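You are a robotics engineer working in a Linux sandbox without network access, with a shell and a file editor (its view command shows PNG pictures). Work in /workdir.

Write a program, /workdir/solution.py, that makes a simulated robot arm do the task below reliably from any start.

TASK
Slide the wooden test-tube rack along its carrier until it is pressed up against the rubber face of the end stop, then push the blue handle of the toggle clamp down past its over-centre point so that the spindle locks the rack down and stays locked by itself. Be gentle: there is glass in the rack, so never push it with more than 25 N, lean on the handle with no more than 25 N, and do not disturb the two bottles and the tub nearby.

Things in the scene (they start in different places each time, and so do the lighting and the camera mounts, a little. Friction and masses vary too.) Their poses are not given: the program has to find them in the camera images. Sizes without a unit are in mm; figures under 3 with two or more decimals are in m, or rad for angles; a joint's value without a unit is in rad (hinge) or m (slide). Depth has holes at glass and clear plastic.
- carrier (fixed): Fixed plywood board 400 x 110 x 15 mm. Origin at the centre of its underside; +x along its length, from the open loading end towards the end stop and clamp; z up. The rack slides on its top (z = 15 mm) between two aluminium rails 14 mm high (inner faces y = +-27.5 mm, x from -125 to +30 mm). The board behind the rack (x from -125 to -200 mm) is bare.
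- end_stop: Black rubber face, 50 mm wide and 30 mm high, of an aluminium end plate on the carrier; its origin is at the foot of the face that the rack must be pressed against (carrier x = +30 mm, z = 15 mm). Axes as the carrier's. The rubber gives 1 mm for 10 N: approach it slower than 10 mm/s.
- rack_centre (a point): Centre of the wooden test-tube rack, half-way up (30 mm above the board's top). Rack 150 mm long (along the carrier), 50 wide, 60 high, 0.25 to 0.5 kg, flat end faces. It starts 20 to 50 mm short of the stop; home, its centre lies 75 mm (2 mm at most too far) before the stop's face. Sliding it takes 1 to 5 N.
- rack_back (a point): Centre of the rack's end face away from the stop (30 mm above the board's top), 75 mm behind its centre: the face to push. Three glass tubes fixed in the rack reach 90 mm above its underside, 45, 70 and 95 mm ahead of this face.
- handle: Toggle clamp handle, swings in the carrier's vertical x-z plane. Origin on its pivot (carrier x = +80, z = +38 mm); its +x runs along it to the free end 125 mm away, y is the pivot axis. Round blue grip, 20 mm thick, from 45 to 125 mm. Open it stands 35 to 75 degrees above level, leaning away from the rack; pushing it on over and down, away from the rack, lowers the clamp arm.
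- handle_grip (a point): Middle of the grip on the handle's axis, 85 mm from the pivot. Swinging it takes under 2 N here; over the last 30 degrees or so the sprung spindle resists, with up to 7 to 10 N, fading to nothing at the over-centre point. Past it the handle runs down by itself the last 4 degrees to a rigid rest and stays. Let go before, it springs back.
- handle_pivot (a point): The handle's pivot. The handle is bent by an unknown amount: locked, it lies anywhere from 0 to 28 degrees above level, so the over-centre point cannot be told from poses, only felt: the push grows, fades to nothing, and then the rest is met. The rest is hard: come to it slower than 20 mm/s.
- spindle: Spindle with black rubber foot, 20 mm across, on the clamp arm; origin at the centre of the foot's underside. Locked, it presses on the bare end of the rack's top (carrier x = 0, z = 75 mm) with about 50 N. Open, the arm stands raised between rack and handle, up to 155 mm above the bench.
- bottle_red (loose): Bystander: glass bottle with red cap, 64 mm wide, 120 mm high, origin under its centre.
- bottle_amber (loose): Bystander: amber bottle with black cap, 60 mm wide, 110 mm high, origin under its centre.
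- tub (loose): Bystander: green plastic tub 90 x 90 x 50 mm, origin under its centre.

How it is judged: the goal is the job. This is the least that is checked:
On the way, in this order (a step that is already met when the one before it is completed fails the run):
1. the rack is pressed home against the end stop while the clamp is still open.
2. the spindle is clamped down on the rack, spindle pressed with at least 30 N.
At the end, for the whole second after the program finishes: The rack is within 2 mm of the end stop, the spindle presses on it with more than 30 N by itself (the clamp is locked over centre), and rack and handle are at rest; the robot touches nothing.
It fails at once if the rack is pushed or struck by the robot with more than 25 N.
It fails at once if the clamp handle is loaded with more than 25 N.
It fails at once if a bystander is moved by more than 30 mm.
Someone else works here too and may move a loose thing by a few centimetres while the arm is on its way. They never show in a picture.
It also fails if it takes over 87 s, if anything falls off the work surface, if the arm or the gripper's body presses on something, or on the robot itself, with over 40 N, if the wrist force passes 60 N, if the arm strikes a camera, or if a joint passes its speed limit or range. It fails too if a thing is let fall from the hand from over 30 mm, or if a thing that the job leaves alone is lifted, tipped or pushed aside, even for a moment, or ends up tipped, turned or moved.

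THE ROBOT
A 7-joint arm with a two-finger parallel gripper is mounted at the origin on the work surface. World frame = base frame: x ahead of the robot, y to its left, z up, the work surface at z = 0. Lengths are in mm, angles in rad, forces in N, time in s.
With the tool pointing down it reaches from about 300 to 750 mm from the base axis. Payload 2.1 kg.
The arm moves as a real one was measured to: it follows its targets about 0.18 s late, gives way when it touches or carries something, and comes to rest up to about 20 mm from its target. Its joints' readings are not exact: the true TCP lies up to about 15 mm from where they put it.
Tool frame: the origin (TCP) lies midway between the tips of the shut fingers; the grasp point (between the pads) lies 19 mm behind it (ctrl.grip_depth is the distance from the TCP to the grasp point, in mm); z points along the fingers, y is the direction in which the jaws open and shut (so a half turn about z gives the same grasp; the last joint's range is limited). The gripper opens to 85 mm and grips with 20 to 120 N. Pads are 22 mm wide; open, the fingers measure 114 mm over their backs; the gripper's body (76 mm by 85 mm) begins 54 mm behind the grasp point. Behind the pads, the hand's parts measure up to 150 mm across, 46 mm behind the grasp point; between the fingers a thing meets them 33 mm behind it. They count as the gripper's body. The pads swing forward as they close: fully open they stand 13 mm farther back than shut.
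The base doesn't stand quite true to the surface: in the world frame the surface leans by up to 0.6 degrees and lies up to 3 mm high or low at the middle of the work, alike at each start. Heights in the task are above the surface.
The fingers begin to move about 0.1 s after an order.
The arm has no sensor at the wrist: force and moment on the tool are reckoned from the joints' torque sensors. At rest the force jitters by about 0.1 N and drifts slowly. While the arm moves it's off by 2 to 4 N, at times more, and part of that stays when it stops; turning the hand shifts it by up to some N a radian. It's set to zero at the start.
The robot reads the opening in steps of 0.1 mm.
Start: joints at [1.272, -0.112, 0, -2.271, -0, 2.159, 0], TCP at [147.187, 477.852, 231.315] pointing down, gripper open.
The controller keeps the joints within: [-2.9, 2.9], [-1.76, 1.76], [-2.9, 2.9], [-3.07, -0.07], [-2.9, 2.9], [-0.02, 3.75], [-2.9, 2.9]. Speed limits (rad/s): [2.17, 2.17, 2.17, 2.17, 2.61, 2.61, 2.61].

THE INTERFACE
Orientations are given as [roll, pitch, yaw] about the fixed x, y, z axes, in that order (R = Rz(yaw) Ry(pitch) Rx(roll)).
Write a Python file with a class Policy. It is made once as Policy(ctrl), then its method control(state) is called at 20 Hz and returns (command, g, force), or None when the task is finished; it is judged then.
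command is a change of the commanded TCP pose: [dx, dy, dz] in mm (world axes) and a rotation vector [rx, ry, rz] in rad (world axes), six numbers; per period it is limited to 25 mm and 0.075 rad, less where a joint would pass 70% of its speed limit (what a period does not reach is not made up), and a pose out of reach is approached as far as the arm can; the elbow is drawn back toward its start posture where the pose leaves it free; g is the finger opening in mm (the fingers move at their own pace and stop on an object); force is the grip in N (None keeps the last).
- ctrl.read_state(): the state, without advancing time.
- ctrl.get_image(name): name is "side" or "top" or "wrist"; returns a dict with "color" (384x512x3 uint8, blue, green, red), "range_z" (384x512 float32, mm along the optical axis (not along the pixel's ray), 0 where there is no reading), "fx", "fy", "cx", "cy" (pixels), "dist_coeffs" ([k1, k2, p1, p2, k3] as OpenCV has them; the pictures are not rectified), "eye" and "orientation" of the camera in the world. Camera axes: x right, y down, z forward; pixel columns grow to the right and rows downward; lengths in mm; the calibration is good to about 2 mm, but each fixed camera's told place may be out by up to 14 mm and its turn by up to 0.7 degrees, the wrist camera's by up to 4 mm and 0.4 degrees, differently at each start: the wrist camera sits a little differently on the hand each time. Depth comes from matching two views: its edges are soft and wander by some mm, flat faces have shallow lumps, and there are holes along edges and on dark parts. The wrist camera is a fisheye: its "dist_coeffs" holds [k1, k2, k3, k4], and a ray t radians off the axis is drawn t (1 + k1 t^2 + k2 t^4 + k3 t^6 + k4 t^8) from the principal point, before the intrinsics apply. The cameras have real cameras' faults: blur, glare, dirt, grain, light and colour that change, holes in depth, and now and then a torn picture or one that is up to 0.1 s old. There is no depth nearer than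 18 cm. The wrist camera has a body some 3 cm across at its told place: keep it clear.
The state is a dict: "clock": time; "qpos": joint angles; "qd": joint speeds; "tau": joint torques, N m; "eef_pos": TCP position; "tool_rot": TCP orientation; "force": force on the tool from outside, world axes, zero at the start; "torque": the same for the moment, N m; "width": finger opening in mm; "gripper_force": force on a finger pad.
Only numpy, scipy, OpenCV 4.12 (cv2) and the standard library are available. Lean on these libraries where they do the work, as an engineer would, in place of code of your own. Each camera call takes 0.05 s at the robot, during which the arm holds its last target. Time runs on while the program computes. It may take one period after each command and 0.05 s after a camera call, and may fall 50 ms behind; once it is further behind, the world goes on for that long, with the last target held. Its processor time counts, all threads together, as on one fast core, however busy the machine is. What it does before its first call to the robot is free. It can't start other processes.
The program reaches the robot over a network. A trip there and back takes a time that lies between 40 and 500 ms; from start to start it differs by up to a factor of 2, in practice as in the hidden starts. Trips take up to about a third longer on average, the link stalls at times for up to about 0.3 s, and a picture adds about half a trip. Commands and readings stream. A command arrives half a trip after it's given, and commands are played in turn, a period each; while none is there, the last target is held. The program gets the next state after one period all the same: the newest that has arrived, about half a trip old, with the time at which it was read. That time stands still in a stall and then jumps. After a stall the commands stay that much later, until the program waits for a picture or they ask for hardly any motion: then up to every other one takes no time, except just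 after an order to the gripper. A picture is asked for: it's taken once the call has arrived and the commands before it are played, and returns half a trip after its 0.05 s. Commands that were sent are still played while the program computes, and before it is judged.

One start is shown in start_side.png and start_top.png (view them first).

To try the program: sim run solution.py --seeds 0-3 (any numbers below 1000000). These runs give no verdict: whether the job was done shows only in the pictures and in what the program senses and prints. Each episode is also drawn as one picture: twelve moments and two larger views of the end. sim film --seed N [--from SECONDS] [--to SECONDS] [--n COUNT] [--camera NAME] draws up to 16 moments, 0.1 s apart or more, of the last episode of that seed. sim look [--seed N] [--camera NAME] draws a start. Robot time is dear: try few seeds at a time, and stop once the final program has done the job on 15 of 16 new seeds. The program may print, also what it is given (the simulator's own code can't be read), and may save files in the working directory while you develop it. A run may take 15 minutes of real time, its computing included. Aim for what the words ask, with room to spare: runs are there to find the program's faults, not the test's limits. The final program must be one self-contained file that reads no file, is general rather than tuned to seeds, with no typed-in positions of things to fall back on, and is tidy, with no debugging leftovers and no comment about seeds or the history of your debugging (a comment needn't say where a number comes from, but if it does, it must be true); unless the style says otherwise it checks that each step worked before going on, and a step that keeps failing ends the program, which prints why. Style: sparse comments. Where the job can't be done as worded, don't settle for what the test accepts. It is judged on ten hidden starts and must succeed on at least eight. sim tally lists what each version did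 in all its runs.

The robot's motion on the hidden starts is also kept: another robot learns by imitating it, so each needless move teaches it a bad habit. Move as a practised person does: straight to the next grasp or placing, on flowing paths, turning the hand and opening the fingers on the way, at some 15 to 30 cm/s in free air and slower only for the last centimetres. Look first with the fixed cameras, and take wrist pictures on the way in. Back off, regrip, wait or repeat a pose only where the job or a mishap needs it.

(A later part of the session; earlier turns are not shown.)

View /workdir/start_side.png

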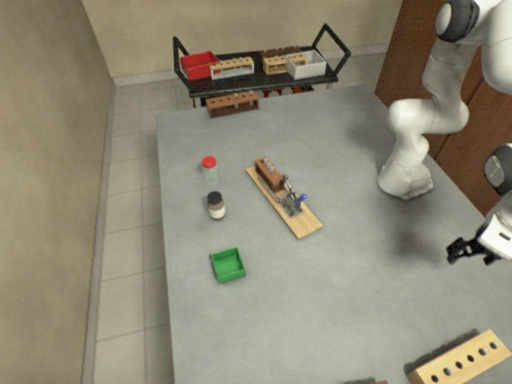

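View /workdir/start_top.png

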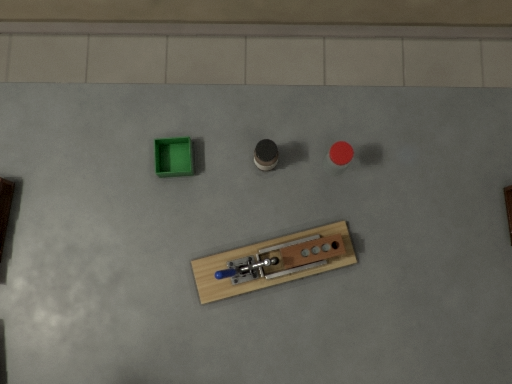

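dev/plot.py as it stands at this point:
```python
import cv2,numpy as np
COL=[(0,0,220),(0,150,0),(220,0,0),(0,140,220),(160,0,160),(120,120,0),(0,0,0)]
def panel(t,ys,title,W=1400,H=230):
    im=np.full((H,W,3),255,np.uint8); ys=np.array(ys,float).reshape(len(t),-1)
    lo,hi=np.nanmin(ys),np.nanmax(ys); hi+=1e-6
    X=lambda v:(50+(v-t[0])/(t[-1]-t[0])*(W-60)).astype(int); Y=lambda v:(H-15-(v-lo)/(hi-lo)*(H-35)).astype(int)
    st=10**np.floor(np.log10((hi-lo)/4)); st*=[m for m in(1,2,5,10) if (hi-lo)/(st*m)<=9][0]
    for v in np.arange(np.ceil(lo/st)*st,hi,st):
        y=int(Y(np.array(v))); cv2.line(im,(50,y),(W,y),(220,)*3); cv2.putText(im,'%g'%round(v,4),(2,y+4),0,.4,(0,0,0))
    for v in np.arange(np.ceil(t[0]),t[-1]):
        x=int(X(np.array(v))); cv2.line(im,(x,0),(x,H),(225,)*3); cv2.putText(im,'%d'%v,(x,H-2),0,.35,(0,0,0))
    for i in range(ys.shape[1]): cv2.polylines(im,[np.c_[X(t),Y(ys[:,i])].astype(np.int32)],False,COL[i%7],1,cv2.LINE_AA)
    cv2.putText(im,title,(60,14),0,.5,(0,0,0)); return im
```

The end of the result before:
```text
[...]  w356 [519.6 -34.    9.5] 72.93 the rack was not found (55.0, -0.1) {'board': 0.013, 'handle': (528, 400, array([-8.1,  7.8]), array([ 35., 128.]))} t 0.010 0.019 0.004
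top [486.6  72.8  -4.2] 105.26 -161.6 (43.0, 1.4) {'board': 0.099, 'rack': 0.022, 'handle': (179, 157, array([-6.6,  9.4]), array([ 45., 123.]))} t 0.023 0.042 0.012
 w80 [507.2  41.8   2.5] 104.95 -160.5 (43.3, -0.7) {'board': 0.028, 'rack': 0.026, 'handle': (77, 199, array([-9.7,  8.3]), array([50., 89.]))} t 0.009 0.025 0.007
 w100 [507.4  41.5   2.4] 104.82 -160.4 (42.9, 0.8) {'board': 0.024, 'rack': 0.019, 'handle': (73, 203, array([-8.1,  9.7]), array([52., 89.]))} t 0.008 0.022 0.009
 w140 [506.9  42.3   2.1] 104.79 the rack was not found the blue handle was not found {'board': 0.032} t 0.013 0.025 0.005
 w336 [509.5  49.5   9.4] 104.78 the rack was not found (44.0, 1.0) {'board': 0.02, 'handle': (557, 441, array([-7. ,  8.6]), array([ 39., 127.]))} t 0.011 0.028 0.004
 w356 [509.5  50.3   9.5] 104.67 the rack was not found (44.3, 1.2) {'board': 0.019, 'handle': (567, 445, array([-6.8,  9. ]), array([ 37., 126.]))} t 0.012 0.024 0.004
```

```bash
cd /workdir; grep -v DBG dev/percept.py > solution.py; cat >> solution.py <<'E'


def curve(*controls):
    return BPoly(np.array(controls, float)[:, None, :], [0, 1])(np.linspace(0, 1, 80))


class Path:
    """A polyline addressed by distance along it."""

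    def __init__(self, *pieces):
        self.points = np.vstack(pieces)
        self.marks = np.r_[0, np.cumsum(np.linalg.norm(np.diff(self.points, axis=0), axis=1))]
        self.joins = self.marks[np.cumsum([len(p) for p in pieces]) - 1]
        self.length = self.marks[-1]
        self.fine_marks = np.arange(0, self.length + 0.2, 0.2)
        self.fine = self.at(self.fine_marks).T

    def at(self, s):
        return np.array([np.interp(s, self.marks, c) for c in self.points.T])

    def nearest(self, p):
        return self.fine_marks[np.argmin(np.sum((self.fine - p) ** 2, axis=1))]


WRIST_COLUMNS = slice(110, 420)
ACCELERATION = 500.0
CRUISE = 280.0
FINGER_GAP = 8.0
PAD_HALF = 11.0
RACK_TILT = 0.25
HANDLE_TILT = 0.0
LEVER = 103.0


def hand_rotation(yaw, tilt):
    """Jaws across the carrier, camera ahead, fingertips leading by the tilt."""
    return Rot.from_euler("ZY", [yaw, np.pi - tilt])


def tcp_behind(edge, tilt):
    """The TCP that puts the fingertips' leading edge at a carrier point."""
    return edge - PAD_HALF * handle_axes(tilt)[0]


def tcp_on_handle(angle, y):
    along, out = handle_axes(angle)
    return tcp_behind(PIVOT + y * EY + LEVER * along + (GRIP_RADIUS - 1) * out, HANDLE_TILT)


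class Policy:
    def __init__(self, ctrl):
        self.ctrl = ctrl
        self.state = ctrl.read_state()
        self.sent = np.array(self.state["eef_pos"], float)
        self.sent_rot = Rot.from_euler("xyz", self.state["tool_rot"])
        self.goal = self.sent.copy()
        self.trim = np.zeros(3)
        self.yaw, self.tilt = self.state["tool_rot"][2] + np.pi, 0.0
        self.speed = 0.0
        self.job = self.run()

    def control(self, state):
        self.state = state
        try:
            next(self.job)
        except StopIteration:
            return None
        step = self.goal + self.trim - self.sent
        step *= 24.0 / max(24.0, np.linalg.norm(step))
        turn = (hand_rotation(self.yaw, self.tilt) * self.sent_rot.inv()).as_rotvec()
        turn *= 0.07 / max(0.07, np.linalg.norm(turn))
        self.sent = self.sent + step
        self.sent_rot = Rot.from_rotvec(turn) * self.sent_rot
        return np.r_[step, turn], FINGER_GAP, 40.0

    def pace(self, limit, *slow_zones):
        """Distance for this period, braking in time for each (distance ahead, speed there)."""
        for ahead, speed in slow_zones:
            braking = np.sqrt(speed ** 2 + ACCELERATION * max(ahead - self.speed * DT, 0))
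            limit = min(limit, braking)
        self.speed = min(limit, self.speed + ACCELERATION * DT)
        return self.speed * DT

    def fly(self, path, yaw, tilt, cruise=CRUISE):
        start = np.array([self.yaw, self.tilt])
        s = 0.0
        while s < path.length:
            s = min(path.length, s + self.pace(cruise, (path.length - s, 25.0)))
            self.goal = path.at(s)
            self.yaw, self.tilt = start + ([yaw, tilt] - start) * s / path.length
            yield
        self.speed = 0.0

    def steer(self, path):
        """Integrate away the arm's sideways error from the path."""
        p = self.state["eef_pos"]
        error = path.at(path.nearest(p)) - p
        self.trim = np.clip(self.trim + 2.0 * DT * error, -15, 15)

    def run(self):
        view = View(self.ctrl.get_image("top"))
        carrier = find_carrier(view)
        back = fit_rack(view, carrier)
        angle, y = fit_handle(view, carrier)
        print("top", carrier.origin, back, np.degrees(angle))
        carrier = Frame(carrier.origin * [1, 1, 0], carrier.rot)
        hover = carrier.world(np.array([back - 55, 0, 135]))
        q = self.state["qpos"]
        swing = np.arctan2(hover[1], hover[0]) - q[0]
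        wrist = (q[6] + swing - (carrier.yaw - self.yaw) + np.pi) % (2 * np.pi) - np.pi
        yaw = self.yaw + q[6] + swing - wrist
        yield from self.fly(Path(curve(self.goal, carrier.world(np.array([back - 20, 0, 260])), hover)), yaw, RACK_TILT)
        view = View(self.ctrl.get_image("wrist"), WRIST_COLUMNS)
        carrier = fit_carrier(view, carrier)
        back = fit_rack(view, carrier)
        print("wrist", carrier.origin, back)
        self.dbg = carrier
        at = lambda x: tcp_behind(np.array([x, 0, 39.0]), RACK_TILT)
        path = Path(carrier.world(curve(carrier.local(self.goal), at(back - 25) + 40 * EZ, at(back - 25), at(back - 12))),
                    carrier.world(curve(at(back - 12), at(back))),
                    carrier.world(curve(at(back), at(RACK_BACK_HOME))),
                    carrier.world(curve(at(RACK_BACK_HOME), at(RACK_BACK_HOME + 35))))
        ready, touch, home, _ = path.joins
        s, free, slide = 0.0, [], []
        while s < path.length:
            reached = path.nearest(self.state["eef_pos"])
            push = -self.state["force"] @ carrier.rot[:, 0]
            if reached < touch:
                self.steer(path)
            if reached < touch - 5:
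                free.append(push)
            elif reached < home - 6:
                slide.append(push)
            if free and push - np.median(free[-6:]) > 12:
                break
            s += self.pace(150.0, (ready - s, 25.0), (home - 8 - s, 7.0))
            self.goal = path.at(s)
            yield
        print("rack", reached - home, s - home, np.median(free[-6:]), np.median(slide[-10:]), push)
        self.speed = 0.0
        here = carrier.local(self.goal)
        top = tcp_on_handle(angle, 0)
        hover = np.array([top[0] - 20, 0, 205.0])
        away = at(RACK_BACK_HOME - 15) + 25 * EZ
        path = Path(carrier.world(curve(here, at(RACK_BACK_HOME - 15), away)),
                    carrier.world(curve(away, [away[0], 0, 200], [-40, 0, 215], hover)))
        yield from self.fly(path, yaw, HANDLE_TILT)
        view = View(self.ctrl.get_image("wrist"), WRIST_COLUMNS)
        carrier = fit_carrier(view, carrier)
        angle, y = fit_handle(view, carrier)
        print("wrist", carrier.origin, np.degrees(angle), y)
        self.dbg = carrier
        first = angle + 14 / LEVER
        start = tcp_on_handle(first, y)
        angles = np.linspace(first, -0.35, 100)
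        path = Path(carrier.world(curve(carrier.local(self.goal), start + 25 * handle_axes(first)[1], start)),
                    carrier.world(np.array([tcp_on_handle(a, y) for a in angles])))
        ready = path.joins[0]
        mark = lambda a: ready + (first - a) * (path.length - ready) / (first - angles[-1])
        touch = mark(angle)
        s, free = 0.0, []
        while s < path.length:
            reached = path.nearest(self.state["eef_pos"])
            now = np.interp(reached, [ready, path.length], [first, angles[-1]])
            force = self.state["force"] @ carrier.rot
            if reached < touch:
                self.steer(path)
            if reached < touch - 5:
                free.append(force)
            push = (force - np.median(free[-6:], axis=0)) @ handle_axes(now)[1]
            self.dbg2 = (np.degrees(now), push)
            if push > 13:
                break
            s += self.pace(120.0, (ready - s, 25.0), (mark(np.radians(36)) - s, 11.0))
            self.goal = path.at(s)
            yield
        print("handle", np.degrees(now), s - reached, push)
        self.speed = 0.0
        here = carrier.local(self.goal)
        rest = tcp_on_handle(now, y)
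        yield from self.fly(Path(carrier.world(curve(here, rest + 30 * handle_axes(now)[1], rest + [-25, 0, 85]))), yaw, HANDLE_TILT)
        view = View(self.ctrl.get_image("wrist"), WRIST_COLUMNS)
        carrier = fit_carrier(view, carrier)
        angle, y = fit_handle(view, carrier)
        print("end", np.degrees(angle), y)
E
cat > dev/tail.py <<'E'


import pickle
_P=Policy
class _Ctrl:
    def __init__(s,c,o): s.c,s.o=c,o; s.grip_depth=c.grip_depth
    def read_state(s): return s.c.read_state()
    def get_image(s,n):
        im=s.c.get_image(n); s.o._ims.append((n,len(s.o._log),im)); return im
class Policy(_P):
    def __init__(s,c):
        s._log=[]; s._ims=[]; s._c=c
        np.set_printoptions(precision=1,suppress=True)
        _P.__init__(s,_Ctrl(c,s))
    def _save(s):
        pickle.dump((s._log,s._ims),open('/workdir/data/r_%d.pkl'%int(s._ims[0][2]['eye'][0]*100),'wb'))
        print('file',int(s._ims[0][2]['eye'][0]*100))
    def control(s,st):
        try: r=_P.control(s,st)
        except Exception:
            s._save(); raise
        f=getattr(s,'dbg',None) or getattr(s,'carrier',None)
        s._log.append(dict(st,goal=s.goal.copy(),trim=s.trim.copy(),fo=f.origin if f else np.zeros(3),fr=f.rot if f else np.eye(3)))
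        if r is None:
            s.ctrl.get_image('top'); s.ctrl.get_image('side'); s._save()
        return r
E
cat > dev/go.sh <<'E'
cd /workdir; rm -f data/r_*; cat solution.py dev/tail.py > dev/logged.py; sim run dev/logged.py --seeds $1; mkdir -p data/all; cp data/r_* data/all/
E
cat > dev/v5.py <<'E'
import sys,pickle,glob; sys.path.insert(0,'dev')
from plot import *
out=[]
for f in sys.argv[1:]:
    log,ims=pickle.load(open('data/all/r_%s.pkl'%f,'rb')); k=[i[1] for i in ims if i[0]=='wrist']; log=log[k[0]:]
    g=lambda k:np.array([l[k] for l in log]); t=g('clock'); loc=lambda v:np.einsum('ni,nij->nj',v,g('fr'))
    p=loc(g('eef_pos')-g('fo')); go=loc(g('goal')-g('fo')); F=loc(g('force'))
    v=np.linalg.norm(p[2:]-p[:-2],axis=1)/np.maximum(t[2:]-t[:-2],1e-3)
    out+=[panel(t,np.c_[np.clip(p-go,-20,20),loc(g('trim'))],f+' pos-goal (rgb), trim'),panel(t,F-F[8],'force'),panel(t[1:-1],np.clip(v,0,50),'speed',H=150)]
cv2.imwrite('dev/a.png',np.vstack(out))
E
bash dev/go.sh 0-1
```

```text
seed 0: ran (28.53 s)
  peaks (forces smoothed over 0.04 s; joint_speed as a share of its limit): {'wrist_N': 15.44, 'joint_speed': 0.31}
  printed:
    top [513.  -24.9   1.6] -145.95166069589862 54.311750324513376
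    wrist [515.5 -43.3   3.6] -145.82830810798728
    rack 7.44327382672941 35.10984305757481 10.212612931291739 10.147498415022763 19.475751406876082
    wrist [520.1 -33.    9.4] 55.12639041825585 0.2456442287647711
    handle 6.486098539731192 25.7243193684846 13.17986031672699
    end 9.58558062997694 0.1903576914606009
    file 45544
seed 1: ran (28.9 s)
  peaks (forces smoothed over 0.04 s; joint_speed as a share of its limit): {'wrist_N': 16.28, 'joint_speed': 0.29}
  printed:
    top [486.6  72.8  -4.2] -161.5882451208778 43.041296898953455
    wrist [507.1  41.3   1.5] -160.72781929379332
    rack 6.955059375865545 35.00327258304003 -4.809607841170434 -3.008605090644747 4.725164328090833
    wrist [510.1  51.1   9.5] 44.036700291871995 1.264214164446753
    handle 0.36902788614308996 25.71118273519147 13.202597985090168
    end 1.8802867145061848 0.28955716442544954
    file 42798
seed 0 drawn, picture: /workdir/pics/film_10_0.png
seed 1 drawn, picture: /workdir/pics/film_10_1.png
2 run
```

```bash
cd /workdir; python3 dev/v5.py 45544 42798
```

View /workdir/dev/a.png

View /workdir/pics/film_10_0.png

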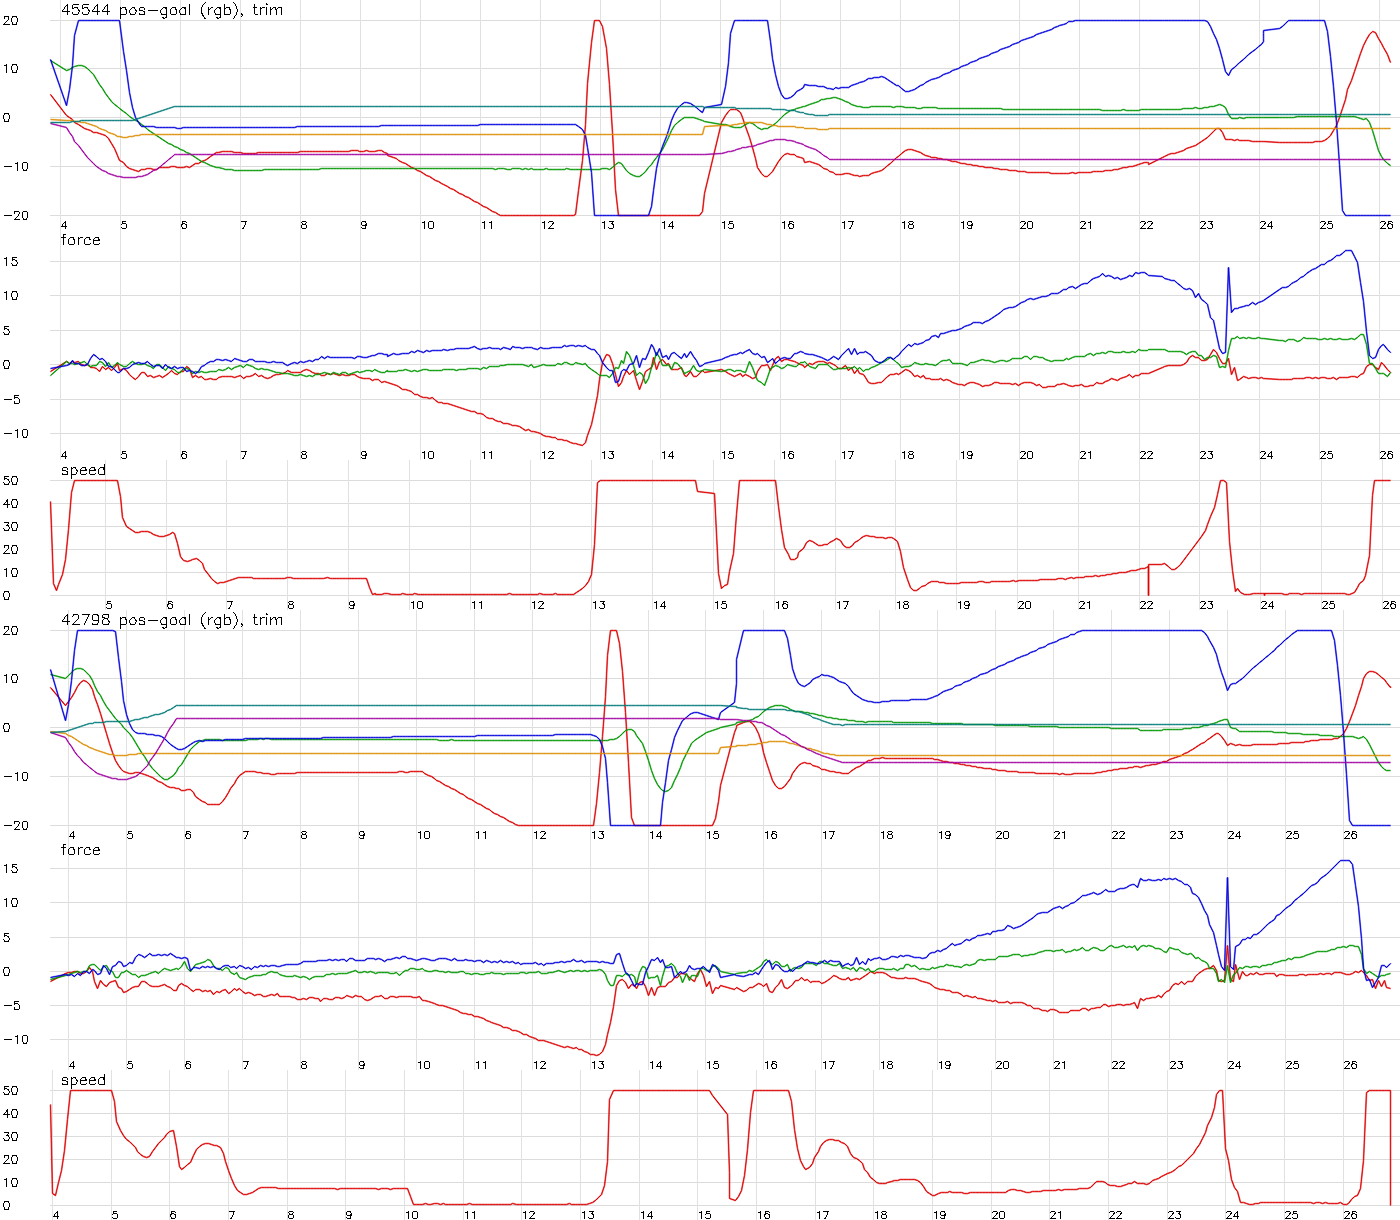

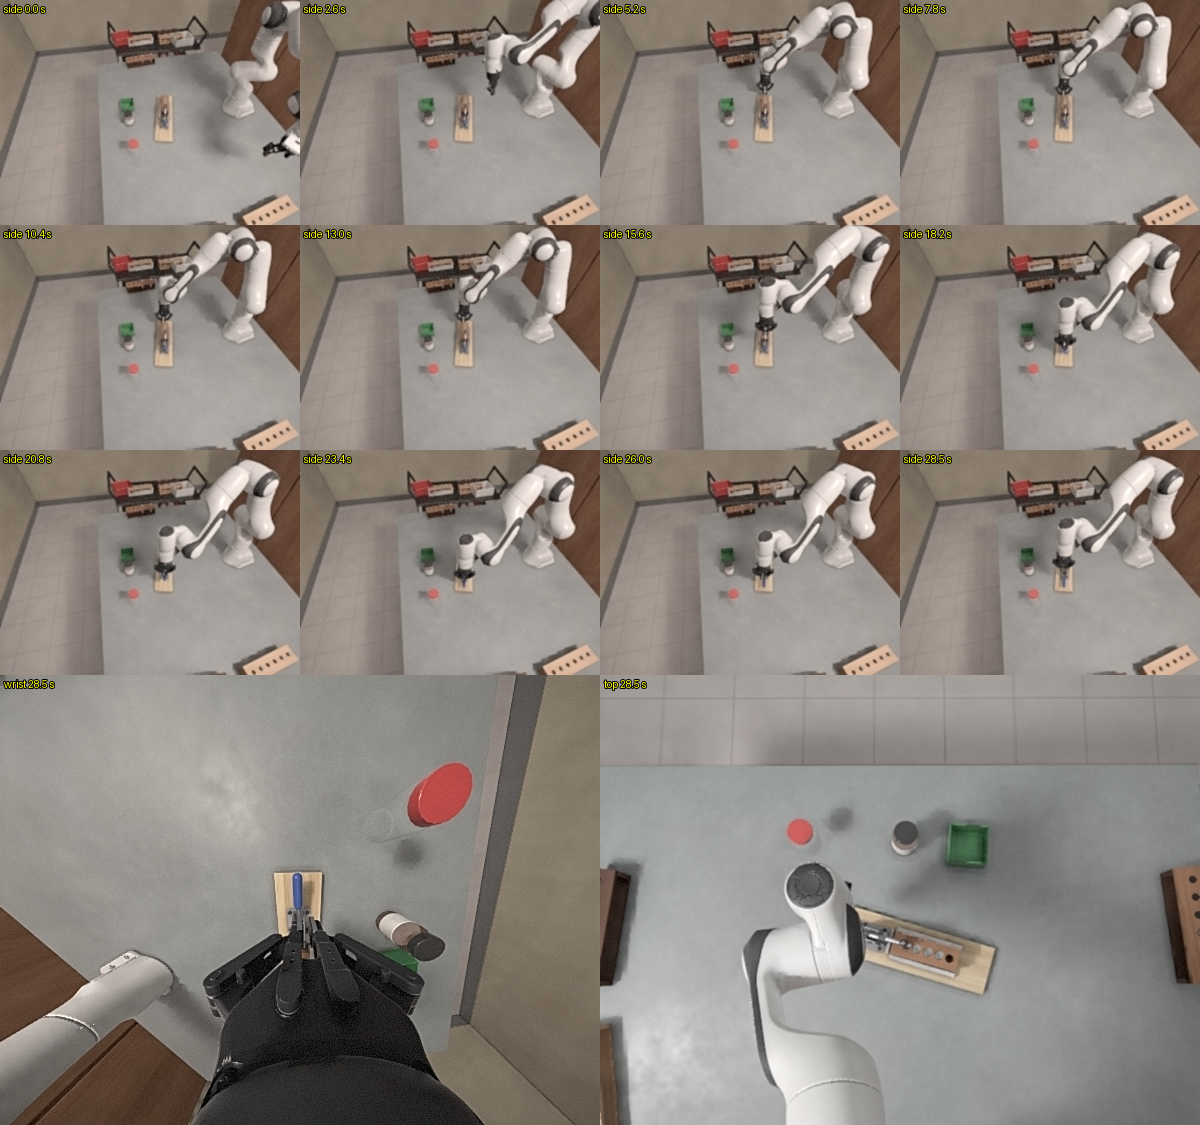

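```bash
cd /workdir; cat > dev/v6.py <<'E'
import sys,pickle,glob; sys.path.insert(0,'dev')
from plot import *
np.set_printoptions(precision=1,suppress=True,linewidth=150)
out=[]
for f in sys.argv[1:]:
    log,ims=pickle.load(open('data/all/r_%s.pkl'%f,'rb')); k=[i[1] for i in ims if i[0]=='wrist']; log=log[k[1]:k[2]]
    g=lambda k:np.array([l[k] for l in log]); t=g('clock'); loc=lambda v:np.einsum('ni,nij->nj',v,g('fr'))
    p=loc(g('eef_pos')-g('fo'))+[11-80,0,-38]; go=loc(g('goal')+g('trim')-g('fo'))+[11-80,0,-38]; F=loc(g('force'))
    ang=lambda p:np.arctan2(p[:,2],p[:,0])-np.arcsin(9/np.hypot(p[:,0],p[:,2]))
    a,ac=ang(p),ang(go); F=F-np.median(F[20:28],0)
    Fn=-F[:,0]*np.sin(a)+F[:,2]*np.cos(a); Fr=F[:,0]*np.cos(a)+F[:,2]*np.sin(a)
    print(f)
    for i in range(14,len(t)-15):
        if i%4==0 or (a[i]-a[i+1])*103>0.65: print('%.2f a %.1f r %.1f y %.1f lead %.1f v %.1f Fn %.1f Fr %.1f Fy %.1f'%(t[i],np.degrees(a[i]),np.hypot(p[i,0],p[i,2]),p[i,1],(a[i]-ac[i])*103,(a[i-1]-a[i])*103/max(t[i]-t[i-1],.001),Fn[i],Fr[i],F[i,1]))
E
python3 dev/v6.py 45544 42798
```

```bash
cd /workdir; sim film --seed 0 --from 17 --to 27 --n 12 --camera wrist
```

```text
45544
15.68 a 75.5 r 131.4 y -2.1 lead 17.1 v 30.2 Fn 0.6 Fr -0.0 Fy -2.4
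15.73 a 74.4 r 125.2 y -2.1 lead 16.8 v 39.9 Fn 0.6 Fr 0.1 Fy -2.8
15.78 a 73.0 r 119.5 y -2.0 lead 15.5 v 48.8 Fn 0.3 Fr -0.8 Fy -1.6
15.83 a 71.4 r 114.6 y -1.7 lead 13.7 v 57.8 Fn 1.1 Fr -0.8 Fy -0.4
15.88 a 69.9 r 111.2 y -1.4 lead 12.3 v 62.7 Fn 0.6 Fr -0.3 Fy -0.2
15.93 a 68.2 r 108.1 y -1.0 lead 10.2 v 64.1 Fn -0.6 Fr -0.6 Fy 0.1
15.97 a 66.5 r 105.9 y -0.4 lead 8.4 v 59.9 Fn -0.7 Fr -0.1 Fy -0.0
16.02 a 65.0 r 104.6 y 0.2 lead 7.1 v 52.1 Fn 0.0 Fr -0.0 Fy -0.3
16.07 a 63.9 r 104.0 y 0.8 lead 6.2 v 41.6 Fn -0.2 Fr 0.1 Fy -0.2
16.12 a 63.0 r 103.8 y 1.3 lead 5.9 v 30.8 Fn -0.2 Fr 0.0 Fy 0.2
16.17 a 62.5 r 103.9 y 1.6 lead 6.2 v 22.3 Fn -0.1 Fr -0.0 Fy 0.0
16.27 a 61.6 r 104.6 y 2.1 lead 7.1 v 13.8 Fn 0.5 Fr 0.5 Fy -0.1
16.33 a 61.2 r 104.9 y 2.3 lead 7.6 v 13.3 Fn 0.9 Fr 0.6 Fy 0.5
16.38 a 60.7 r 105.0 y 2.5 lead 8.1 v 15.1 Fn 1.0 Fr 0.3 Fy 0.6
16.40 a 60.6 r 105.1 y 2.6 lead 9.1 v 15.8 Fn 1.1 Fr 0.1 Fy 0.6
16.48 a 59.7 r 105.0 y 2.9 lead 8.9 v 18.3 Fn 0.6 Fr 0.2 Fy -0.1
16.53 a 59.2 r 104.7 y 3.2 lead 9.1 v 20.8 Fn 0.6 Fr 0.1 Fy -0.2
16.58 a 58.5 r 104.4 y 3.4 lead 9.3 v 22.6 Fn 0.4 Fr 0.2 Fy -0.3
16.63 a 57.9 r 104.1 y 3.6 lead 9.4 v 22.4 Fn 0.2 Fr 0.2 Fy 0.2
16.68 a 57.3 r 103.6 y 3.8 lead 9.6 v 21.4 Fn 0.1 Fr -0.0 Fy 0.3
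16.73 a 56.8 r 103.3 y 4.0 lead 10.0 v 20.4 Fn -0.0 Fr -0.1 Fy 0.3
16.78 a 56.2 r 102.8 y 4.2 lead 10.1 v 20.4 Fn 0.1 Fr -0.4 Fy 0.2
16.82 a 55.7 r 102.4 y 4.2 lead 10.4 v 20.7 Fn 0.0 Fr -0.3 Fy -0.1
16.88 a 55.0 r 102.0 y 4.3 lead 10.4 v 21.6 Fn 0.5 Fr -0.1 Fy -0.5
16.92 a 54.6 r 101.9 y 4.3 lead 10.9 v 22.7 Fn 0.5 Fr -0.3 Fy -0.5
16.98 a 53.8 r 101.6 y 4.1 lead 10.8 v 23.3 Fn 0.8 Fr -0.8 Fy -0.3
17.02 a 53.2 r 101.6 y 3.9 lead 10.9 v 24.2 Fn 1.1 Fr -0.4 Fy -0.4
17.08 a 52.4 r 101.5 y 3.5 lead 10.7 v 24.7 Fn 1.1 Fr 0.4 Fy -0.4
17.13 a 51.7 r 101.5 y 3.2 lead 10.9 v 22.2 Fn 2.0 Fr 0.3 Fy -0.2
17.18 a 51.2 r 101.4 y 3.0 lead 11.1 v 20.1 Fn 1.1 Fr -0.2 Fy -0.3
17.23 a 50.6 r 101.4 y 2.7 lead 11.3 v 21.0 Fn 2.3 Fr -0.0 Fy -0.1
17.28 a 50.0 r 101.3 y 2.5 lead 11.6 v 20.5 Fn 1.4 Fr -0.4 Fy -0.6
17.32 a 49.5 r 101.3 y 2.4 lead 11.9 v 23.1 Fn 1.9 Fr -0.6 Fy -0.3
17.38 a 48.7 r 101.4 y 2.4 lead 11.8 v 23.2 Fn 2.0 Fr -0.7 Fy -0.7
17.43 a 48.2 r 101.4 y 2.4 lead 12.0 v 24.8 Fn 2.4 Fr -0.8 Fy -0.5
17.47 a 47.6 r 101.5 y 2.4 lead 12.2 v 25.2 Fn 2.8 Fr -1.6 Fy -0.4
17.52 a 46.7 r 101.6 y 2.4 lead 12.0 v 26.2 Fn 2.6 Fr -2.0 Fy -0.2
17.57 a 46.0 r 101.7 y 2.5 lead 11.9 v 25.8 Fn 2.1 Fr -2.5 Fy -0.1
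17.63 a 45.2 r 101.7 y 2.5 lead 11.7 v 25.9 Fn 1.7 Fr -2.6 Fy 0.3
17.68 a 44.5 r 101.8 y 2.5 lead 11.7 v 25.5 Fn 1.8 Fr -2.7 Fy 0.5
17.73 a 43.8 r 101.8 y 2.4 lead 11.3 v 25.3 Fn 1.6 Fr -2.1 Fy 0.7
17.78 a 43.0 r 101.8 y 2.4 lead 10.6 v 25.5 Fn 1.7 Fr -1.6 Fy 0.9
17.83 a 42.4 r 101.8 y 2.4 lead 9.9 v 25.1 Fn 1.4 Fr -1.4 Fy 1.2
17.88 a 41.7 r 101.9 y 2.4 lead 9.2 v 24.9 Fn 1.1 Fr -1.6 Fy 1.0
17.93 a 41.0 r 101.9 y 2.4 lead 8.5 v 25.4 Fn 1.4 Fr -1.1 Fy 0.5
17.97 a 40.5 r 101.9 y 2.4 lead 8.3 v 24.7 Fn 1.6 Fr -1.2 Fy 0.4
18.02 a 39.7 r 101.9 y 2.4 lead 7.4 v 24.7 Fn 1.7 Fr -0.7 Fy -0.2
18.08 a 39.0 r 102.0 y 2.4 lead 6.6 v 22.1 Fn 2.1 Fr -0.0 Fy -0.0
18.18 a 38.3 r 102.1 y 2.3 lead 6.5 v 8.6 Fn 2.4 Fr -0.3 Fy 0.1
18.38 a 38.0 r 102.1 y 2.2 lead 8.3 v 2.1 Fn 3.1 Fr -0.3 Fy 0.3
18.58 a 37.5 r 102.1 y 2.2 lead 9.6 v 5.4 Fn 4.3 Fr -0.1 Fy 0.1
18.78 a 36.9 r 102.2 y 2.2 lead 10.7 v 5.5 Fn 4.5 Fr 0.1 Fy 0.8
18.98 a 36.3 r 102.2 y 2.1 lead 11.9 v 5.1 Fn 5.3 Fr -0.3 Fy 0.4
19.18 a 35.8 r 102.3 y 2.1 lead 13.1 v 5.4 Fn 5.7 Fr 0.2 Fy 0.5
19.38 a 35.2 r 102.4 y 2.0 lead 14.3 v 5.6 Fn 6.2 Fr -0.1 Fy 1.0
19.57 a 34.5 r 102.4 y 2.0 lead 15.4 v 5.8 Fn 6.8 Fr 0.8 Fy 0.5
19.78 a 33.9 r 102.5 y 2.0 lead 16.4 v 5.8 Fn 7.8 Fr 1.4 Fy 0.7
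19.98 a 33.2 r 102.5 y 1.9 lead 17.5 v 6.1 Fn 8.5 Fr 1.3 Fy 1.0
20.18 a 32.5 r 102.6 y 1.9 lead 18.5 v 6.4 Fn 9.0 Fr 2.1 Fy 1.0
20.38 a 31.8 r 102.7 y 1.9 lead 19.5 v 6.4 Fn 9.6 Fr 1.4 Fy 1.3
20.57 a 31.1 r 102.7 y 1.9 lead 20.4 v 7.0 Fn 9.9 Fr 1.8 Fy 0.8
20.78 a 30.3 r 102.8 y 1.8 lead 21.2 v 6.9 Fn 10.3 Fr 2.1 Fy 1.0
20.98 a 29.5 r 102.9 y 1.8 lead 22.0 v 7.1 Fn 10.7 Fr 2.1 Fy 1.4
21.18 a 28.6 r 103.0 y 1.8 lead 22.6 v 8.0 Fn 11.5 Fr 2.3 Fy 1.8
21.38 a 27.8 r 103.1 y 1.8 lead 23.3 v 8.1 Fn 12.4 Fr 2.8 Fy 1.9
21.58 a 26.7 r 103.2 y 1.8 lead 23.7 v 9.0 Fn 11.6 Fr 2.8 Fy 2.0
21.77 a 25.7 r 103.3 y 1.8 lead 24.2 v 9.2 Fn 11.4 Fr 3.1 Fy 1.9
21.98 a 24.5 r 103.4 y 1.8 lead 24.2 v 10.6 Fn 12.0 Fr 3.2 Fy 2.3
22.15 a 23.5 r 103.5 y 1.8 lead 24.5 v 12.3 Fn 11.7 Fr 3.2 Fy 2.4
22.15 a 23.5 r 103.5 y 1.8 lead 26.2 v 0.0 Fn 11.7 Fr 3.2 Fy 2.4
22.38 a 21.8 r 103.7 y 1.9 lead 23.8 v 13.1 Fn 11.2 Fr 3.6 Fy 2.4
22.42 a 21.5 r 103.8 y 1.9 lead 23.8 v 14.0 Fn 11.1 Fr 3.5 Fy 2.4
22.48 a 21.1 r 103.8 y 1.9 lead 23.6 v 13.3 Fn 10.9 Fr 3.5 Fy 2.1
22.57 a 20.4 r 103.9 y 1.9 lead 23.6 v 10.7 Fn 10.7 Fr 3.4 Fy 2.2
22.62 a 20.1 r 103.9 y 1.9 lead 23.6 v 11.3 Fn 10.4 Fr 3.1 Fy 2.1
22.68 a 19.7 r 104.0 y 2.0 lead 23.4 v 12.3 Fn 10.1 Fr 2.9 Fy 2.1
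22.73 a 19.3 r 104.0 y 2.0 lead 23.3 v 14.2 Fn 9.6 Fr 2.9 Fy 2.0
22.78 a 18.9 r 104.1 y 2.0 lead 23.1 v 15.5 Fn 9.5 Fr 3.0 Fy 1.7
22.83 a 18.4 r 104.1 y 2.1 lead 22.8 v 17.3 Fn 9.4 Fr 3.7 Fy 1.9
22.88 a 18.0 r 104.2 y 2.1 lead 22.5 v 19.0 Fn 9.0 Fr 3.8 Fy 2.1
22.93 a 17.3 r 104.0 y 2.2 lead 21.9 v 20.9 Fn 8.2 Fr 3.0 Fy 2.1
22.98 a 16.7 r 104.1 y 2.1 lead 21.3 v 22.4 Fn 8.7 Fr 3.2 Fy 1.6
23.03 a 16.0 r 104.1 y 2.1 lead 20.7 v 24.2 Fn 8.2 Fr 2.5 Fy 1.5
23.08 a 15.3 r 104.2 y 2.2 lead 19.9 v 26.1 Fn 7.9 Fr 2.3 Fy 1.0
23.12 a 14.6 r 104.3 y 2.3 lead 19.3 v 28.6 Fn 7.4 Fr 2.2 Fy 1.2
23.18 a 13.8 r 104.4 y 2.4 lead 18.3 v 31.4 Fn 5.5 Fr 2.2 Fy 1.3
23.23 a 12.6 r 104.5 y 2.5 lead 16.8 v 35.2 Fn 4.9 Fr 2.9 Fy 1.5
23.28 a 11.5 r 104.6 y 2.7 lead 15.4 v 40.0 Fn 3.1 Fr 2.0 Fy 1.4
23.33 a 10.2 r 104.0 y 2.9 lead 13.6 v 46.2 Fn 1.3 Fr 0.7 Fy -0.2
23.38 a 8.7 r 102.4 y 2.7 lead 11.5 v 52.8 Fn 0.7 Fr -0.2 Fy -0.1
23.43 a 7.2 r 100.4 y 2.2 lead 9.4 v 54.4 Fn 0.9 Fr -0.2 Fy -0.3
23.58 a 6.7 r 100.3 y 0.0 lead 10.1 v 1.5 Fn 7.3 Fr -0.2 Fy 4.0
23.78 a 6.7 r 100.5 y 0.1 lead 12.3 v -0.2 Fn 7.8 Fr -1.5 Fy 4.0
23.98 a 6.6 r 100.4 y 0.2 lead 14.5 v 0.6 Fn 8.3 Fr -1.6 Fy 4.1
24.06 a 6.6 r 100.4 y 0.2 lead 16.7 v 0.0 Fn 8.6 Fr -1.6 Fy 4.0
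24.38 a 6.5 r 100.4 y 0.3 lead 18.8 v 0.5 Fn 10.4 Fr -1.6 Fy 3.8
24.57 a 6.5 r 100.4 y 0.3 lead 20.9 v 0.5 Fn 11.2 Fr -1.3 Fy 3.8
24.77 a 6.4 r 100.3 y 0.4 lead 23.1 v 0.6 Fn 12.4 Fr -1.1 Fy 4.1
24.98 a 6.4 r 100.3 y 0.4 lead 25.2 v 0.4 Fn 13.5 Fr -1.0 Fy 3.9
25.18 a 6.3 r 100.3 y 0.5 lead 12.5 v 0.3 Fn 14.4 Fr -0.9 Fy 3.9
25.38 a 6.3 r 100.2 y 0.5 lead -20.5 v 0.7 Fn 15.3 Fr -0.7 Fy 3.8
42798
16.15 a 69.0 r 139.7 y 5.7 lead 20.8 v 31.3 Fn 1.5 Fr -1.1 Fy 0.5
16.20 a 67.9 r 133.8 y 5.8 lead 21.0 v 40.3 Fn 1.1 Fr -0.1 Fy 1.0
16.25 a 66.5 r 127.9 y 5.8 lead 20.2 v 49.5 Fn 0.6 Fr -0.1 Fy 0.7
16.30 a 64.9 r 122.4 y 5.7 lead 18.5 v 58.2 Fn -0.3 Fr -0.3 Fy 0.2
16.35 a 63.1 r 117.7 y 5.6 lead 16.4 v 65.6 Fn 0.5 Fr -1.1 Fy 0.1
16.40 a 61.1 r 113.8 y 5.3 lead 14.1 v 69.0 Fn 0.7 Fr -1.3 Fy 0.5
16.45 a 59.2 r 110.9 y 5.0 lead 11.8 v 69.2 Fn 0.5 Fr -0.8 Fy -0.6
16.50 a 57.4 r 108.8 y 4.8 lead 9.7 v 65.6 Fn 0.1 Fr -1.0 Fy -0.1
16.55 a 55.8 r 107.4 y 4.6 lead 7.9 v 57.9 Fn -0.1 Fr -0.3 Fy -0.0
16.60 a 54.4 r 106.6 y 4.5 lead 6.7 v 48.5 Fn -0.1 Fr -0.0 Fy -0.1
16.65 a 53.4 r 106.2 y 4.5 lead 6.1 v 36.9 Fn -0.3 Fr 0.3 Fy 0.0
16.70 a 52.7 r 106.1 y 4.4 lead 6.0 v 27.1 Fn 0.2 Fr 0.4 Fy 0.7
16.75 a 52.1 r 106.2 y 4.3 lead 6.2 v 20.3 Fn 0.3 Fr 0.6 Fy 0.6
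16.84 a 51.3 r 106.5 y 4.1 lead 7.4 v 14.5 Fn 0.4 Fr 0.3 Fy 0.5
16.90 a 50.8 r 106.6 y 3.9 lead 7.9 v 14.5 Fn 0.4 Fr 0.2 Fy 0.3
16.95 a 50.4 r 106.5 y 3.8 lead 8.4 v 16.5 Fn 0.4 Fr 0.2 Fy 0.9
16.99 a 49.9 r 106.4 y 3.6 lead 9.0 v 18.6 Fn 0.7 Fr 0.2 Fy 0.8
17.05 a 49.3 r 106.1 y 3.5 lead 9.1 v 21.0 Fn 0.8 Fr 0.5 Fy 0.5
17.10 a 48.6 r 105.8 y 3.4 lead 9.2 v 23.3 Fn 0.4 Fr 0.4 Fy 0.6
17.15 a 47.9 r 105.4 y 3.3 lead 9.3 v 25.3 Fn 0.3 Fr 0.9 Fy 0.4
17.20 a 47.2 r 105.0 y 3.2 lead 9.3 v 26.3 Fn -0.0 Fr 0.9 Fy 0.3
17.25 a 46.4 r 104.5 y 3.1 lead 9.3 v 27.0 Fn 0.0 Fr 1.0 Fy 0.3
17.30 a 45.7 r 104.0 y 3.0 lead 9.2 v 27.6 Fn 0.3 Fr 0.8 Fy 0.5
17.35 a 44.9 r 103.5 y 2.9 lead 9.1 v 27.1 Fn -0.2 Fr 0.1 Fy -0.1
17.40 a 44.1 r 103.1 y 2.9 lead 9.1 v 27.5 Fn 0.2 Fr 0.3 Fy -0.0
17.45 a 43.4 r 102.7 y 2.8 lead 8.6 v 27.2 Fn -0.0 Fr 0.6 Fy -0.1
17.50 a 42.6 r 102.4 y 2.7 lead 7.8 v 26.8 Fn 0.1 Fr 0.1 Fy -0.3
17.55 a 41.9 r 102.1 y 2.7 lead 7.1 v 26.3 Fn 0.0 Fr 0.3 Fy -0.0
17.60 a 41.2 r 101.8 y 2.6 lead 6.4 v 24.7 Fn 0.8 Fr 1.1 Fy -0.5
17.65 a 40.7 r 101.8 y 2.5 lead 6.0 v 20.2 Fn 0.2 Fr 0.3 Fy -0.0
17.70 a 40.1 r 101.8 y 2.4 lead 5.5 v 21.4 Fn 0.2 Fr 0.8 Fy -0.1
17.75 a 39.5 r 101.8 y 2.4 lead 5.1 v 19.2 Fn -0.2 Fr 0.7 Fy -0.4
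17.80 a 39.0 r 101.8 y 2.4 lead 4.7 v 19.6 Fn 0.3 Fr 1.6 Fy -0.1
17.84 a 38.6 r 101.9 y 2.4 lead 4.6 v 16.3 Fn -0.1 Fr 1.6 Fy -0.6
17.94 a 37.8 r 101.9 y 2.4 lead 4.3 v 12.6 Fn 0.2 Fr 1.6 Fy -0.3
18.05 a 37.2 r 102.0 y 2.4 lead 4.3 v 10.3 Fn 0.0 Fr 1.5 Fy -0.1
18.24 a 36.1 r 101.9 y 2.4 lead 4.7 v 9.6 Fn 0.9 Fr 1.1 Fy -0.2
18.45 a 34.9 r 101.8 y 2.3 lead 4.8 v 11.3 Fn 1.0 Fr 1.2 Fy 0.4
18.65 a 33.7 r 101.7 y 2.3 lead 4.8 v 11.1 Fn 1.0 Fr 0.9 Fy -0.1
18.85 a 32.5 r 101.7 y 2.2 lead 5.1 v 8.8 Fn 1.8 Fr 0.6 Fy -0.3
19.04 a 32.0 r 101.7 y 2.1 lead 6.4 v 3.8 Fn 2.6 Fr 0.0 Fy 0.1
19.25 a 31.4 r 101.8 y 2.0 lead 7.6 v 5.5 Fn 3.8 Fr 0.3 Fy 0.4
19.45 a 30.7 r 101.8 y 2.0 lead 8.8 v 5.5 Fn 4.4 Fr -0.2 Fy 0.3
19.65 a 30.2 r 101.9 y 1.9 lead 10.0 v 5.4 Fn 4.9 Fr 0.1 Fy 0.5
19.85 a 29.6 r 101.9 y 1.8 lead 11.3 v 5.4 Fn 5.6 Fr -0.2 Fy 1.2
20.05 a 29.0 r 102.0 y 1.7 lead 12.5 v 5.5 Fn 6.2 Fr -0.2 Fy 1.6
20.25 a 28.3 r 102.0 y 1.7 lead 13.7 v 5.4 Fn 6.7 Fr -0.2 Fy 1.8
20.45 a 27.6 r 102.1 y 1.6 lead 14.7 v 6.7 Fn 6.8 Fr -0.2 Fy 1.7
20.65 a 27.0 r 102.2 y 1.5 lead 15.8 v 5.3 Fn 8.1 Fr -0.4 Fy 1.9
20.85 a 26.3 r 102.2 y 1.5 lead 16.9 v 5.9 Fn 9.0 Fr -0.4 Fy 2.5
21.05 a 25.6 r 102.2 y 1.4 lead 18.0 v 6.1 Fn 9.7 Fr -0.3 Fy 2.5
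21.25 a 24.9 r 102.3 y 1.3 lead 19.0 v 6.4 Fn 10.0 Fr -0.5 Fy 2.3
21.45 a 24.1 r 102.4 y 1.3 lead 20.0 v 7.0 Fn 10.8 Fr 0.1 Fy 2.7
21.65 a 23.4 r 102.4 y 1.2 lead 20.9 v 7.1 Fn 11.4 Fr 0.4 Fy 2.8
21.85 a 22.4 r 102.5 y 1.2 lead 21.4 v 10.2 Fn 11.5 Fr 0.9 Fy 2.5
22.04 a 21.4 r 102.6 y 1.1 lead 21.9 v 8.7 Fn 11.6 Fr 0.6 Fy 3.0
22.25 a 20.4 r 102.7 y 1.1 lead 22.5 v 8.4 Fn 12.0 Fr 0.7 Fy 3.0
22.45 a 19.4 r 102.6 y 1.0 lead 23.0 v 9.7 Fn 12.2 Fr -0.1 Fy 2.5
22.64 a 18.5 r 102.6 y 0.7 lead 23.7 v 8.9 Fn 12.8 Fr 1.6 Fy 3.2
22.85 a 17.3 r 102.7 y 0.7 lead 23.9 v 11.4 Fn 12.7 Fr 1.4 Fy 2.6
22.94 a 16.7 r 102.8 y 0.8 lead 23.9 v 12.5 Fn 12.6 Fr 2.1 Fy 2.2
23.00 a 16.2 r 102.9 y 0.8 lead 23.7 v 13.3 Fn 12.7 Fr 2.2 Fy 2.9
23.05 a 15.8 r 102.9 y 0.8 lead 23.6 v 14.0 Fn 12.4 Fr 2.8 Fy 2.8
23.09 a 15.5 r 103.0 y 0.9 lead 23.6 v 14.3 Fn 12.4 Fr 3.0 Fy 2.6
23.15 a 15.0 r 103.0 y 0.9 lead 23.3 v 14.8 Fn 12.3 Fr 2.7 Fy 2.7
23.20 a 14.6 r 103.1 y 0.9 lead 23.1 v 15.9 Fn 12.0 Fr 2.9 Fy 2.2
23.25 a 14.1 r 103.1 y 1.0 lead 22.8 v 17.0 Fn 11.7 Fr 2.3 Fy 2.1
23.30 a 13.6 r 103.2 y 1.0 lead 22.5 v 17.4 Fn 11.6 Fr 2.6 Fy 2.0
23.35 a 13.1 r 103.2 y 1.1 lead 22.2 v 18.9 Fn 11.2 Fr 2.4 Fy 2.0
23.40 a 12.6 r 103.3 y 1.2 lead 21.7 v 20.0 Fn 10.5 Fr 2.1 Fy 1.8
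23.45 a 12.0 r 103.4 y 1.3 lead 21.3 v 21.2 Fn 10.1 Fr 2.7 Fy 1.4
23.50 a 11.3 r 103.5 y 1.4 lead 20.7 v 23.3 Fn 9.6 Fr 2.9 Fy 1.5
23.55 a 10.6 r 103.5 y 1.5 lead 20.0 v 25.0 Fn 8.8 Fr 2.9 Fy 1.0
23.60 a 9.9 r 103.6 y 1.6 lead 19.2 v 26.8 Fn 7.8 Fr 2.9 Fy 0.8
23.65 a 9.0 r 103.7 y 1.7 lead 18.3 v 29.6 Fn 7.1 Fr 2.9 Fy 0.6
23.69 a 8.3 r 103.8 y 1.9 lead 17.6 v 32.0 Fn 5.8 Fr 2.6 Fy -0.2
23.75 a 7.2 r 103.9 y 2.1 lead 16.1 v 35.5 Fn 4.6 Fr 2.8 Fy -0.1
23.80 a 6.0 r 104.0 y 2.3 lead 14.7 v 39.9 Fn 2.9 Fr 1.8 Fy -0.9
23.85 a 4.8 r 103.7 y 2.5 lead 13.0 v 44.3 Fn 1.7 Fr 0.1 Fy -2.0
23.90 a 3.4 r 102.7 y 2.6 lead 11.1 v 49.8 Fn -0.1 Fr -0.1 Fy -1.8
23.94 a 2.2 r 101.4 y 2.9 lead 9.5 v 53.4 Fn -0.6 Fr -0.0 Fy -2.2
24.05 a 1.1 r 100.7 y 1.2 lead 8.6 v -12.7 Fn -0.1 Fr 0.2 Fy -2.1
24.25 a 0.6 r 100.2 y 0.5 lead 10.1 v 0.7 Fn 3.8 Fr 1.3 Fy -0.1
24.45 a 0.5 r 100.3 y 0.5 lead 12.3 v 0.3 Fn 4.6 Fr 0.9 Fy 0.2
24.65 a 0.5 r 100.3 y 0.4 lead 14.5 v 0.6 Fn 5.8 Fr 1.1 Fy 0.3
24.85 a 0.4 r 100.2 y 0.3 lead 16.7 v 0.3 Fn 7.4 Fr 0.7 Fy 0.7
25.05 a 0.4 r 100.2 y 0.1 lead 19.0 v 0.5 Fn 8.7 Fr 0.8 Fy 1.3
25.24 a 0.3 r 100.2 y -0.0 lead 21.2 v 0.4 Fn 10.2 Fr 0.9 Fy 1.5
25.44 a 0.3 r 100.2 y -0.2 lead 23.4 v 0.1 Fn 11.8 Fr 0.9 Fy 2.0
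25.65 a 0.2 r 100.2 y -0.4 lead 25.7 v 0.4 Fn 13.1 Fr 1.0 Fy 2.4
25.85 a 0.2 r 100.2 y -0.5 lead 18.4 v 0.3 Fn 14.5 Fr 1.2 Fy 2.6
26.05 a 0.2 r 100.2 y -0.6 lead -11.0 v 0.3 Fn 15.5 Fr 1.0 Fy 3.0
```

```text
picture: /workdir/pics/part_0_0.png
```

View /workdir/pics/part_0_0.png

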